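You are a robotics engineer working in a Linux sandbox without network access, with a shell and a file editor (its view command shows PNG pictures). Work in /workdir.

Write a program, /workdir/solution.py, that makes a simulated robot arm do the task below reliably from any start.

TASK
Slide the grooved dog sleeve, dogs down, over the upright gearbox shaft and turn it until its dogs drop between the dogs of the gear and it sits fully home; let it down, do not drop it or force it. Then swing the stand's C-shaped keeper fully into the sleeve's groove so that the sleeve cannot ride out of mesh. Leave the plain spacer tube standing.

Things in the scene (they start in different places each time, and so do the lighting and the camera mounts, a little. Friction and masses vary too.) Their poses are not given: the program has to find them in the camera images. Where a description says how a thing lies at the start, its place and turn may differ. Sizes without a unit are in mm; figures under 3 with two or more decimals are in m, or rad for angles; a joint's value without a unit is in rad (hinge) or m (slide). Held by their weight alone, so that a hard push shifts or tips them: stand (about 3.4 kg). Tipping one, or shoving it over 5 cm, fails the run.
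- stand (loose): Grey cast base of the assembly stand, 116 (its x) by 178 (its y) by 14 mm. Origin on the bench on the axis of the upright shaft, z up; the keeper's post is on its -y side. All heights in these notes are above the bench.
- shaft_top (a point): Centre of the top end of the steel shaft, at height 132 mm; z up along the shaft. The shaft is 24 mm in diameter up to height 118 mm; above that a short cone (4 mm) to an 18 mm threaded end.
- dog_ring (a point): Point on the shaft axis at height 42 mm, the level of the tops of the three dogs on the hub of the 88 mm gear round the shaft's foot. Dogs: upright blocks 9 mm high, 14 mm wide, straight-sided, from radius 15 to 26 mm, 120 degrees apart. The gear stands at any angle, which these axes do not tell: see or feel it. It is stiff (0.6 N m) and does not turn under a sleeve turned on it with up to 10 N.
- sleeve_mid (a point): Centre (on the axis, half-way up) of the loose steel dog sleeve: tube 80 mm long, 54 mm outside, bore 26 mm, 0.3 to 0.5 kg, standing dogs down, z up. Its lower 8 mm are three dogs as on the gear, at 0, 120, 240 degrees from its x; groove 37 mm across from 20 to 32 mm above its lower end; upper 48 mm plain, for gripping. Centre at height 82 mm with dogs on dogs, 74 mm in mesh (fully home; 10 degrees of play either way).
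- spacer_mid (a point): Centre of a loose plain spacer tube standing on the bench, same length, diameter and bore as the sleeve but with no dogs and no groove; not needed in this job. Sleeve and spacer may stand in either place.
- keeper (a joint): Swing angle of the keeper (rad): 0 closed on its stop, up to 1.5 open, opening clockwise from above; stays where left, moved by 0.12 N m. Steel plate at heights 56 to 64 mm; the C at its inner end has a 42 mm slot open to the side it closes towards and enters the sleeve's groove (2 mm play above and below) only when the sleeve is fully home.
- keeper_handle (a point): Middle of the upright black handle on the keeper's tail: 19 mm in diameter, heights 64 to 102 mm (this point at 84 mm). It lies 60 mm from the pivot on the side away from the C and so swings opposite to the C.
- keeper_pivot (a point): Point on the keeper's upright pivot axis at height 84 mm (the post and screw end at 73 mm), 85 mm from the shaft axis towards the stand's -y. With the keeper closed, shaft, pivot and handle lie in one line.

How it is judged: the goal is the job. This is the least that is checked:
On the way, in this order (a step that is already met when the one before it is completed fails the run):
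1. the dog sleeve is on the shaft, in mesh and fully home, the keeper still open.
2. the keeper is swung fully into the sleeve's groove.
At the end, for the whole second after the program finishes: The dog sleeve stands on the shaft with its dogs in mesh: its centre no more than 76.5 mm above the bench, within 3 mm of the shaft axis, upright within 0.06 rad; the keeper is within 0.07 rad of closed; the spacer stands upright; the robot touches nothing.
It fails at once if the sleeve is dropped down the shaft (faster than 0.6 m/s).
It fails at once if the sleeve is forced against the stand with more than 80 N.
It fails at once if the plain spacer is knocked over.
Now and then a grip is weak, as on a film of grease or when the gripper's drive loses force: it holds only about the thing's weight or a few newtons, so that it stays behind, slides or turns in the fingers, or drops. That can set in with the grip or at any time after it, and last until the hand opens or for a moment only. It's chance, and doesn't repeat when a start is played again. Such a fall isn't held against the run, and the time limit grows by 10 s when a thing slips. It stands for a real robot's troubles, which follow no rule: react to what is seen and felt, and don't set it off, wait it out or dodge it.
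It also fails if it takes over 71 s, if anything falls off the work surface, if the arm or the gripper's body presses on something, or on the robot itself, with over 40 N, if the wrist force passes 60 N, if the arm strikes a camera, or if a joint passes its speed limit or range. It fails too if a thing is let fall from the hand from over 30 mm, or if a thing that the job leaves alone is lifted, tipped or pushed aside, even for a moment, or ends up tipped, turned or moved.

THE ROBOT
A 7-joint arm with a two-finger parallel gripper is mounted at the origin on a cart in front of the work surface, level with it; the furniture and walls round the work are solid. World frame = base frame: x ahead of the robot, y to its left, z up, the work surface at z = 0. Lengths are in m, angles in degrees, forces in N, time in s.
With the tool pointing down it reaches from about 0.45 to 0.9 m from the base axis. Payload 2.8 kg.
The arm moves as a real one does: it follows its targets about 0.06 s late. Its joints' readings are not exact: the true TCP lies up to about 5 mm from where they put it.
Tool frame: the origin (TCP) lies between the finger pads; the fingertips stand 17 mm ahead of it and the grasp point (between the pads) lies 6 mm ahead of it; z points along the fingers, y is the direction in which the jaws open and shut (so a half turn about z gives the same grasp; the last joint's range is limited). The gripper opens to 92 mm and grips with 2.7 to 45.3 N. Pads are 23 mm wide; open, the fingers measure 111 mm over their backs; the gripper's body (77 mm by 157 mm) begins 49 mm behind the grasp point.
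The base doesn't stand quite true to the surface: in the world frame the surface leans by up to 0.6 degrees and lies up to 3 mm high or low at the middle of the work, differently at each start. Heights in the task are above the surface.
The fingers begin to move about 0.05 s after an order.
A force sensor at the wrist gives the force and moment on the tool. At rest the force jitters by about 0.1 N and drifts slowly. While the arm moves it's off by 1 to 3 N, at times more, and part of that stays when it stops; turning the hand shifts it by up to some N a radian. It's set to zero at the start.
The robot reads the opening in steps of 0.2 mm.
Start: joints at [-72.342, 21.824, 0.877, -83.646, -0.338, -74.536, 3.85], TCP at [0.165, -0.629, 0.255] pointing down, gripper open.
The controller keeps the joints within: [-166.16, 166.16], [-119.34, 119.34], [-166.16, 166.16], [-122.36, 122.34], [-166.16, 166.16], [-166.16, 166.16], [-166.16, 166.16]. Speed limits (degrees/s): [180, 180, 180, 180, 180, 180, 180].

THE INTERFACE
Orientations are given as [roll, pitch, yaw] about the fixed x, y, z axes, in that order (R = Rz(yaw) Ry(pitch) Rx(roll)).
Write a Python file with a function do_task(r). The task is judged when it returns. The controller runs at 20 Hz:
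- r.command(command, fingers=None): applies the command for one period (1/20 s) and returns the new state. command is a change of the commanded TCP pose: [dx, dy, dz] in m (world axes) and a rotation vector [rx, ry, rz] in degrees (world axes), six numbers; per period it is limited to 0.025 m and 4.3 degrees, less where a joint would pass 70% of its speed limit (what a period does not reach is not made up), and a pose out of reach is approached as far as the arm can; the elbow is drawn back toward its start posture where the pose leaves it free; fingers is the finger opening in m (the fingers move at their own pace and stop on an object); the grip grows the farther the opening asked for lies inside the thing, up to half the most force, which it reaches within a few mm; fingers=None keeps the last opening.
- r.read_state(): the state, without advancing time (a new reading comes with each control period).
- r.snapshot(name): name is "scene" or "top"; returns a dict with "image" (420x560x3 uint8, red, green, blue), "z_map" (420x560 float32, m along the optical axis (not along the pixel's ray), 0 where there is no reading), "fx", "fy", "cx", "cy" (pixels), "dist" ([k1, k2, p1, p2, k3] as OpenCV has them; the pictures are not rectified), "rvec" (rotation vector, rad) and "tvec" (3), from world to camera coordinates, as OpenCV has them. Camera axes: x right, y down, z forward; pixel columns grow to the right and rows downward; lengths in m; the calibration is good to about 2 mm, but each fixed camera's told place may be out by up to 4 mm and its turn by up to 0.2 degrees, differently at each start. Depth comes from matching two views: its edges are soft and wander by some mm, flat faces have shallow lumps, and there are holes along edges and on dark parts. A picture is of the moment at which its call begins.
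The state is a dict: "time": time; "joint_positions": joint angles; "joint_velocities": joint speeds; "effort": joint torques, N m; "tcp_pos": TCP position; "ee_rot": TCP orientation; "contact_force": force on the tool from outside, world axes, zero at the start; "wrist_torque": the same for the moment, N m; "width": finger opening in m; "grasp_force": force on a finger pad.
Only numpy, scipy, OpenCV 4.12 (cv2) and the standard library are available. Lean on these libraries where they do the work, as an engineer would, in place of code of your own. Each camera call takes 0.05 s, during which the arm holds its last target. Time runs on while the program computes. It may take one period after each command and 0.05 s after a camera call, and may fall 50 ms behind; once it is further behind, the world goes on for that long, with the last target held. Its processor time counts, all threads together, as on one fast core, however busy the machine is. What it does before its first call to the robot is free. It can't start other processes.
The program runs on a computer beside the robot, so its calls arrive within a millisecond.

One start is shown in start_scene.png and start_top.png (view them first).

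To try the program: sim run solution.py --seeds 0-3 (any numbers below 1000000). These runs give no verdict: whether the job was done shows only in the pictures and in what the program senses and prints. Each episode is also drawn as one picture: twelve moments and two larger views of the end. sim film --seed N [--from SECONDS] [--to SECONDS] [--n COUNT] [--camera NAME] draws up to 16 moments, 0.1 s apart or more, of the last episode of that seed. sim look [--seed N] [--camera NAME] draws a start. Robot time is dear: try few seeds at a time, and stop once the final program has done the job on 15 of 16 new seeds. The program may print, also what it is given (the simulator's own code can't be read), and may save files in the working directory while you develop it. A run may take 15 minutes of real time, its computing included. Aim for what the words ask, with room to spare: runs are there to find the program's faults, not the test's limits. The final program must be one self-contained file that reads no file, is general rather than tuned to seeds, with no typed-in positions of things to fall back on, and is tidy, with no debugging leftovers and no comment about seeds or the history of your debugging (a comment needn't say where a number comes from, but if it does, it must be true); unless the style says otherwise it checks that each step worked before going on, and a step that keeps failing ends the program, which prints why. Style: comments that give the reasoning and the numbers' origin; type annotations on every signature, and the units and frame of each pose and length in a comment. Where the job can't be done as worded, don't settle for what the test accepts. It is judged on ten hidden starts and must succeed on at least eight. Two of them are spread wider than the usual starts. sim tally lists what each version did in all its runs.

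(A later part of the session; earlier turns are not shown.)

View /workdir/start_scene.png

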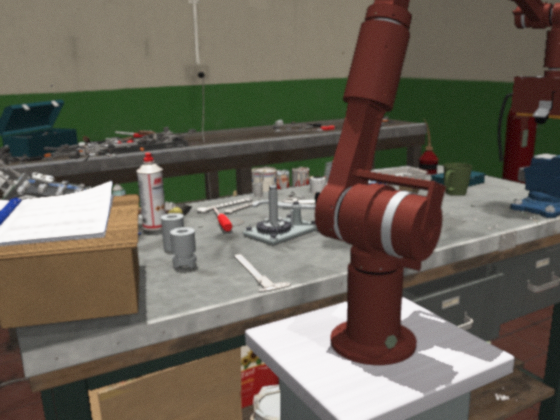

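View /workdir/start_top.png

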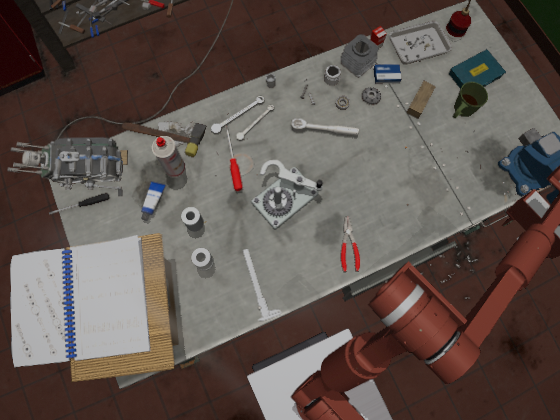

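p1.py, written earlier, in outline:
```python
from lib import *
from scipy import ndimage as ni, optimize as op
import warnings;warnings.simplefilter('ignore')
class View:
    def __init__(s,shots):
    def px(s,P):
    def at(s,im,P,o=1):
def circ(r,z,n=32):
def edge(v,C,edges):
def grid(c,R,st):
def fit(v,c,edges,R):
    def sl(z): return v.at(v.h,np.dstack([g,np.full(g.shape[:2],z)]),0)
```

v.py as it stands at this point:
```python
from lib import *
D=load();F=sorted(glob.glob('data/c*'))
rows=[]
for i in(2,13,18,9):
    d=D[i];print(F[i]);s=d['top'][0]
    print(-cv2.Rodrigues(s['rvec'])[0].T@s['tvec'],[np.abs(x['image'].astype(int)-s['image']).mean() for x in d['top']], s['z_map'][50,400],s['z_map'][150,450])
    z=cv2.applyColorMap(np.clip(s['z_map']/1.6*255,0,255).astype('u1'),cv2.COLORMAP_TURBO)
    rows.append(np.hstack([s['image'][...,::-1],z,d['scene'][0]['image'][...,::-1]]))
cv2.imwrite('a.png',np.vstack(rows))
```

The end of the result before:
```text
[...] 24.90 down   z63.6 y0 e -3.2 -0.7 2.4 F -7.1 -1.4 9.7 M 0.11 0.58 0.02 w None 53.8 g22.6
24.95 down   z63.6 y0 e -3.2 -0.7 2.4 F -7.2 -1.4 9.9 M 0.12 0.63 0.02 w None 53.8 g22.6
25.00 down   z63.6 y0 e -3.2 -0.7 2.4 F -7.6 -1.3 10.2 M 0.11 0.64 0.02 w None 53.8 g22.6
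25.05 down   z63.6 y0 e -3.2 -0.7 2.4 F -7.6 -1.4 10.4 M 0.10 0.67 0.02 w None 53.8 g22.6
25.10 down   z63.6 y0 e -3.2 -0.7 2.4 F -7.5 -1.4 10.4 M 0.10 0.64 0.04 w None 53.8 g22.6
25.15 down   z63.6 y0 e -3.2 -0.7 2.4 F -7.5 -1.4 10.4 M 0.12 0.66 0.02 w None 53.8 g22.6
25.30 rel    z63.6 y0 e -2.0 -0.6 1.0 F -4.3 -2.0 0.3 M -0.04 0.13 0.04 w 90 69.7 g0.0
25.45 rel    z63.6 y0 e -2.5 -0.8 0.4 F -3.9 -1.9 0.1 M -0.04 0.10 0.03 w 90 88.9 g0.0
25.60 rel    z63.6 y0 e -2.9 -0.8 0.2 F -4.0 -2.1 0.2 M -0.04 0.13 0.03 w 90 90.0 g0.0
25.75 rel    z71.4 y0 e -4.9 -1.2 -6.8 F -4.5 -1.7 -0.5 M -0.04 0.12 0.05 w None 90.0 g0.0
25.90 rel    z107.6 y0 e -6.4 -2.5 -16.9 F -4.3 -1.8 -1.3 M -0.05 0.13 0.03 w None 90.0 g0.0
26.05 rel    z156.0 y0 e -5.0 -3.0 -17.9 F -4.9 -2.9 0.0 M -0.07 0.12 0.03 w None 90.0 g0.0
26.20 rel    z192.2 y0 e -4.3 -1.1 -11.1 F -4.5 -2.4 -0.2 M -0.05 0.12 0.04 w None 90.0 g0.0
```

```bash
cd /workdir; python3 - <<'E'
import pickle,cv2,numpy as np
L,S=pickle.load(open('e1.pk','rb'))
cv2.imwrite('a.png',cv2.resize(np.vstack([np.hstack([S[k]['image'] for k in p]) for p in('ab','cd')])[...,::-1],None,fx=1.5,fy=1.5))
np.set_printoptions(suppress=True,linewidth=200,precision=2)
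for t,c,f,s in L[::12]:print('%.1f'%s['time'],c[3].round(),s['ee_rot'],s['joint_positions'])
E
```

View /workdir/a.png

View /workdir/pics/film_37_0.png

```text
0.1 -75.0 [-179.79    0.01  -75.15] [-72.24  21.82   1.02 -83.65  -0.17 -74.53   3.9 ]
0.7 -62.0 [-179.98   -0.03  -63.82] [-66.07  16.39   3.62 -90.66  -1.05 -72.95   1.53]
1.2 -40.0 [-179.96   -0.08  -40.93] [-52.34  10.67  10.18 -97.46  -1.93 -71.96  -0.81]
1.9 -30.0 [179.95  -0.   -29.94] [-44.19  10.87  11.97 -97.2   -2.41 -72.17  -1.75]
2.5 -8.0 [-179.94   -0.07  -10.56] [ -33.25   10.11   14.75 -104.81   -2.74  -65.38   -7.01]
3.1 0.0 [179.97   0.16  -0.11] [ -25.42   11.59   14.41 -106.83   -3.31  -62.13   -9.63]
3.8 -0.0 [180.    -0.08  -0.13] [ -22.28   12.86   10.92 -106.86   -2.76  -60.46  -10.14]
4.4 -0.0 [-179.99    0.06   -0.13] [ -19.8    13.49    8.07 -106.9    -2.17  -59.83  -10.72]
5.0 -0.0 [-180.      0.03   -0.11] [ -17.82   14.21    5.81 -106.87   -1.67  -59.03  -11.22]
5.6 -0.0 [-179.99    0.03   -0.08] [ -16.25   14.46    3.99 -106.56   -1.16  -59.06  -11.71]
6.2 0.0 [-180.      0.     -0.13] [ -15.03   13.98    2.56 -105.71   -0.71  -60.33  -12.05]
6.8 0.0 [179.9   -0.43  -0.13] [ -14.     15.07    1.38 -106.21   -0.43  -58.29  -12.3 ]
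7.4 0.0 [179.98  -0.07  -0.13] [ -13.2    17.57    0.46 -107.98   -0.17  -54.39  -12.52]
8.0 0.0 [-179.98    0.09   -0.14] [ -12.57   17.72   -0.29 -107.98    0.11  -54.4   -12.76]
8.6 0.0 [-180.      0.01   -0.14] [ -12.06   17.81   -0.89 -107.78    0.33  -54.42  -12.96]
9.2 0.0 [180.    -0.01  -0.35] [ -11.72   17.9    -1.38 -107.68    0.52  -54.42  -12.98]
9.8 1.0 [-179.99    0.03    0.3 ] [ -11.18   17.95   -1.72 -107.65    0.65  -54.44  -13.49]
10.4 33.0 [-179.94   -0.01   28.9 ] [ -14.44   17.56    2.05 -108.04   -0.7   -54.44  -40.98]
11.0 78.0 [-179.95   -0.07   75.5 ] [ -19.01   16.82    7.39 -108.94   -2.54  -54.44  -85.96]
11.6 90.0 [-179.97   -0.01   89.96] [ -19.     16.72    7.29 -109.06   -2.57  -54.41 -100.48]
12.2 90.0 [179.95   0.03  89.87] [ -17.24   16.78    5.19 -108.86   -1.86  -54.39 -101.06]
12.8 90.0 [179.77   0.04  89.76] [ -15.79   17.18    3.55 -108.41   -1.28  -54.21 -101.41]
13.4 90.0 [-179.51   -0.11   89.67] [ -14.84   14.67    2.18 -106.1    -0.64  -59.74 -102.07]
14.0 75.0 [-179.99    0.     77.77] [ -10.63   11.58    0.83 -104.09   -0.19  -64.35  -87.51]
14.6 29.0 [-180.      0.     32.21] [   2.71   10.13   -0.16 -105.85    0.03  -64.03  -29.67]
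15.2 0.0 [-179.98   -0.02    0.73] [  11.67   10.43   -0.56 -105.51    0.14  -64.04   10.33]
15.8 -0.0 [-179.98   -0.07   -0.2 ] [  12.39   14.2    -1.24 -108.73    0.36  -57.     11.18]
16.4 0.0 [180.     0.02  -0.16] [  12.64   20.06   -1.56 -112.1     0.72  -47.87   10.85]
17.0 0.0 [179.99   0.04  -0.14] [  13.02   20.11   -2.   -112.09    0.93  -47.84   10.66]
17.6 0.0 [180.     0.01  -0.14] [  13.32   20.18   -2.35 -112.      1.09  -47.84   10.52]
18.2 0.0 [-179.98    0.      0.02] [  13.58   20.23   -2.61 -111.93    1.24  -47.86   10.27]
18.8 0.0 [180.     0.01  -0.14] [  13.75   20.27   -2.86 -111.89    1.33  -47.87   10.32]
19.4 0.0 [-179.97    0.02   -0.16] [  14.09   17.6    -3.24 -110.48    1.28  -51.96   10.38]
20.0 -0.0 [-179.99   -0.04   -0.15] [  14.29   16.03   -3.43 -109.56    1.16  -54.4    10.46]
20.6 24.0 [179.96  -0.09  19.96] [  12.07   15.74   -0.86 -109.77    0.25  -54.4    -8.86]
21.2 60.0 [179.93  -0.03  58.65] [   8.38   15.09    3.38 -110.47   -1.11  -54.4   -46.35]
21.9 53.0 [179.98   0.01  55.18] [   9.94   15.1     1.57 -110.53   -0.53  -54.37  -43.42]
22.4 10.0 [-179.99   -0.01   12.2 ] [  15.84   16.2    -5.23 -109.5     1.8   -54.37   -2.43]
23.1 -0.0 [-180.     -0.01   -0.25] [  17.33   16.65   -6.97 -109.05    2.45  -54.43    9.47]
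23.6 0.0 [179.98   0.06  -0.15] [  16.63   20.45   -6.25 -111.08    2.89  -48.68    9.01]
24.2 0.0 [-179.97   -0.03   -0.14] [  16.48   20.62   -6.07 -111.23    2.89  -48.27    9.01]
24.9 0.0 [-179.99    0.06   -0.14] [  16.34   20.9    -5.91 -111.32    2.86  -47.98    9.04]
25.4 0.0 [-179.98   -0.14   -0.13] [  16.22   21.03   -5.77 -111.44    2.8   -47.52    9.08]
26.1 0.0 [179.95   0.39  -0.34] [  16.3    15.25   -5.98 -108.25    1.9   -56.99    9.82]
```

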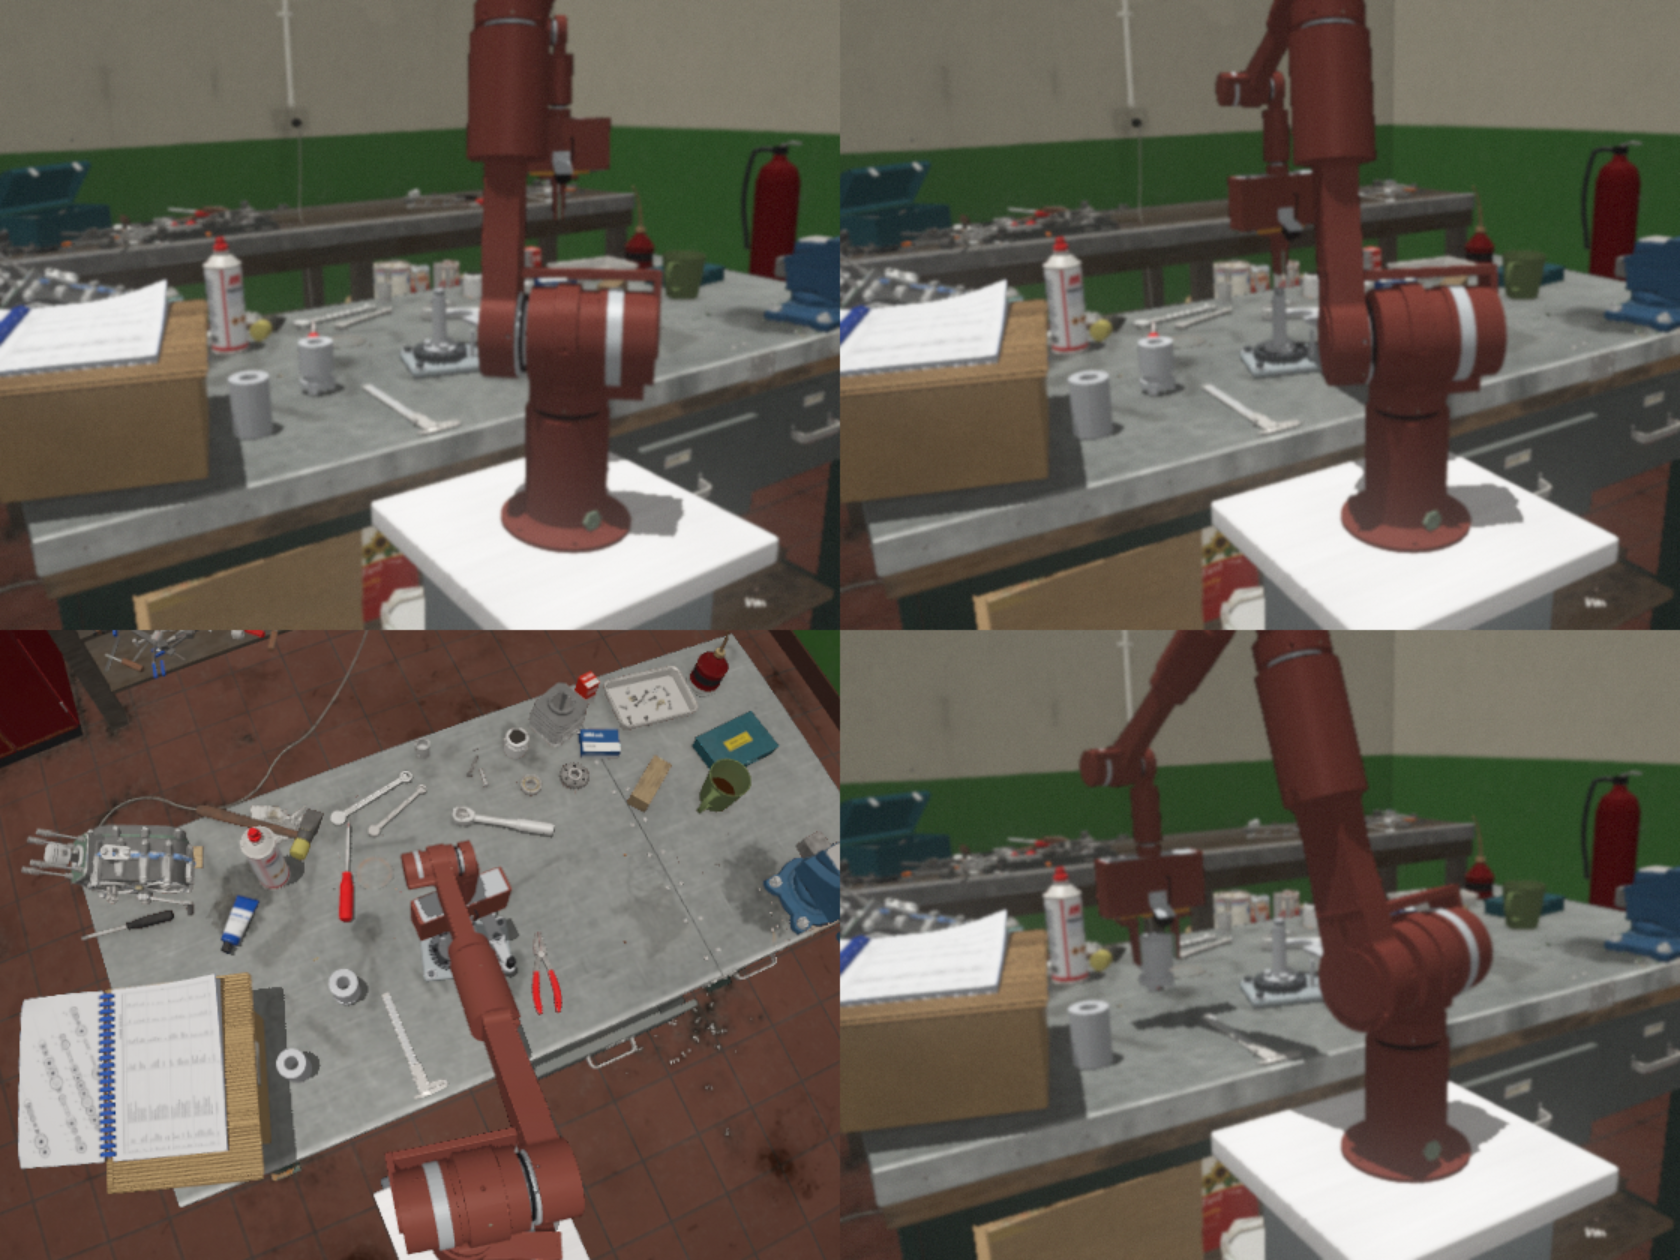

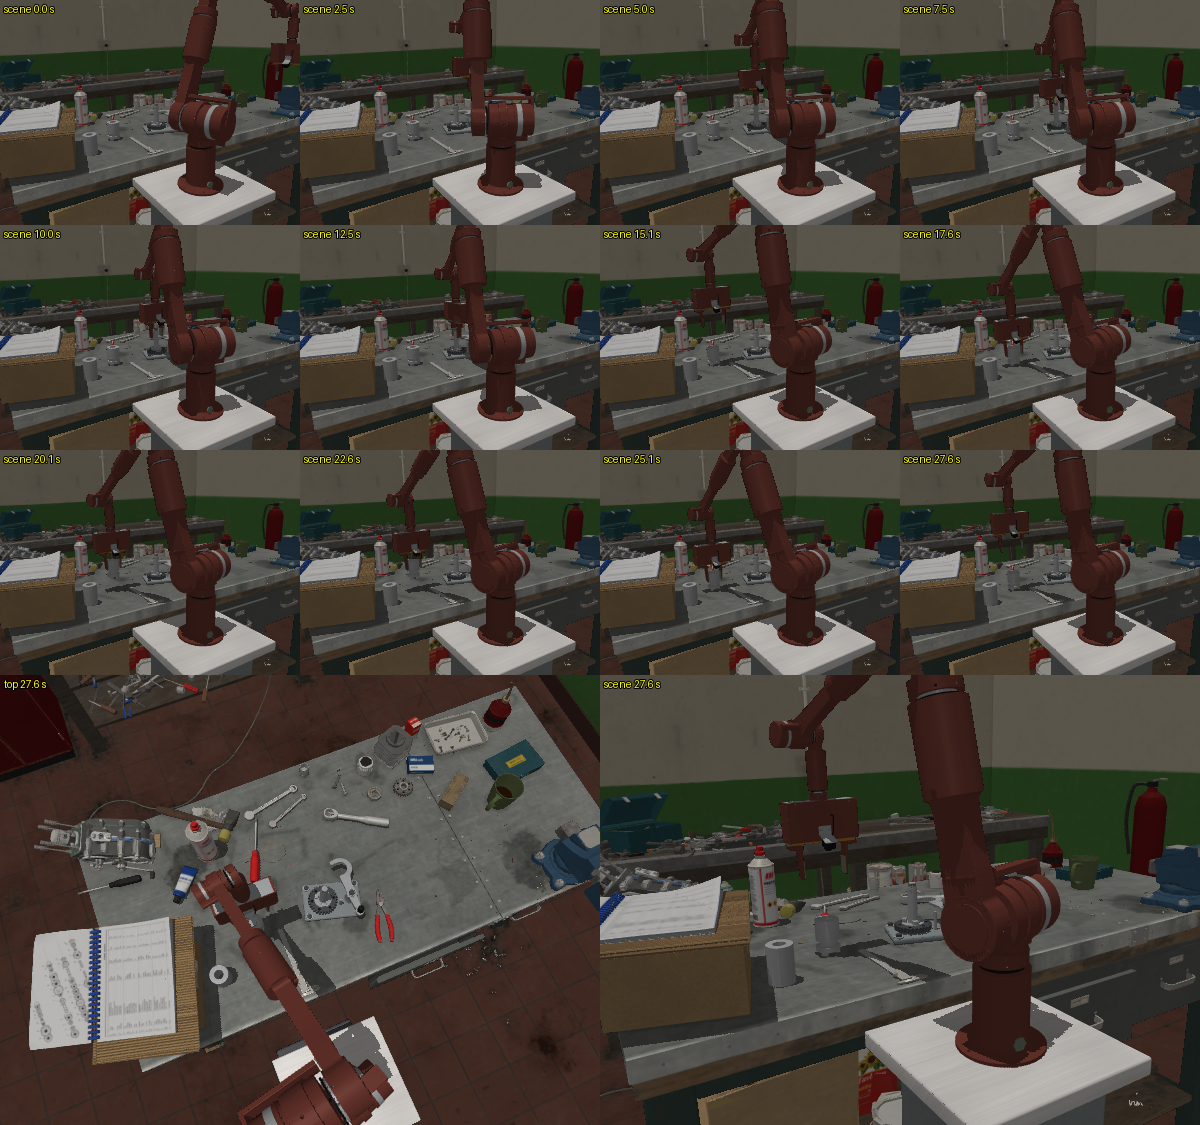

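```bash
cd /workdir; cat > v.py <<'E'
from p1 import *
L,S=pickle.load(open('e1.pk','rb'))
out=[]
for k,t in(('d',[.5215,.063,.12]),('b',[.519,-.16,.18])):
    s=S[k];im=s['image'][...,::-1].copy();t=np.array(t);c=proj(s,t+[0,0,.05])[0].astype(int)
    big=cv2.resize(im[c[1]-55:c[1]+55,c[0]-55:c[0]+55],None,fx=7,fy=7,interpolation=cv2.INTER_CUBIC)
    def ln(a,b,col):
        p=((proj(s,[t+a,t+b])-c+55.5)*7).astype(int);cv2.line(big,tuple(p[0]),tuple(p[1]),col)
    for z in(.043,):
        q=[[.0385,.0785,z],[-.0385,.0785,z],[-.0385,-.0785,z],[.0385,-.0785,z]]
        for i in range(4):ln(q[i],q[i-1],(0,255,0))
    for x in(-.06,-.08,-.1): ln([x,0,.02],[x,0,.08],(0,255,255))
    for z in(.02,.04,.06): ln([-.1,0,z],[-.04,0,z],(0,255,255))
    out.append(big)
    W=cloud(s);m=(im.sum(2)<90)&(abs(np.arange(560)-c[0])<25)[None]&(abs(np.arange(420)-c[1])<25)[:,None];print(np.nanpercentile(W[m]-t,[5,50,95],axis=0))
D=load();gt=pickle.load(open('gt.pk','rb'));A=[];B=[]
g=np.stack(np.meshgrid(np.arange(-.125,.125,.001),np.arange(.125,-.125,-.001)),-1)
for i,(d,(t,c,p,q)) in enumerate(zip(D,gt)):
    if i in(2,13,18,24):continue
    v=View(d['top']);u=(c-p)/np.linalg.norm(c-p);R=np.array([[u[1],-u[0]],u]);P=(g+[0,-.03])@R+c
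    a=[v.at(v.lum,np.dstack([P,np.full((250,250),z)])) for z in(.016,.028)];h=v.at(v.h,np.dstack([P,np.full((250,250),.025)]),0)
    u=(p-q)/np.linalg.norm(p-q);R=np.array([[u[1],-u[0]],u]);P=g@R+p
    A.append(a+[v.at(v.lum,np.dstack([P,np.full((250,250),.064)]))]);B.append(h)
h=np.nanmedian(B,0);print((h[95,60:190:4]*1000).round());print((h[30:230:5,75]*1000).round())
a=np.hstack(np.mean(A,0));a=cv2.cvtColor(cv2.resize(cv2.normalize(a,None,0,255,32).astype('u1'),None,fx=2,fy=2),8)
for x in range(10,1500,40):a[::4,x]=(0,255,255)
for x in range(10,500,40):a[x,::4]=(0,255,255)
cv2.imwrite('a.png',np.vstack([np.hstack(out)[:,:1500],a]))
E
python3 v.py
```

View /workdir/a.png

```text
[[-0.04341798 -0.0209377   0.03658359]
 [-0.03608988 -0.01285895  0.04488501]
 [-0.01146368 -0.00546049  0.04826539]]
[[-0.03622478 -0.02772038  0.04294725]
 [-0.02670668 -0.00660116  0.04852065]
 [-0.01737677  0.00133601  0.05269051]]
[ 3.  7. 10. 14. 17. 20. 25. 28. 30. 31. 34. 35. 37. 38. 41. 46. 51. 58.
 66. 76. 80. 86. 93. 96. 83. 63. 36. 27. 22. 16. 10.  3.  2.]
[ 2.  6. 11. 16. 17. 18. 16. 15. 15. 15. 15. 16. 17. 17. 16. 16. 16. 15.
 14. 13. 14. 14. 13. 13. 13. 13. 12. 13. 13. 13. 16. 19. 25. 39. 54. 55.
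 50. 45. 32. 18.]
```

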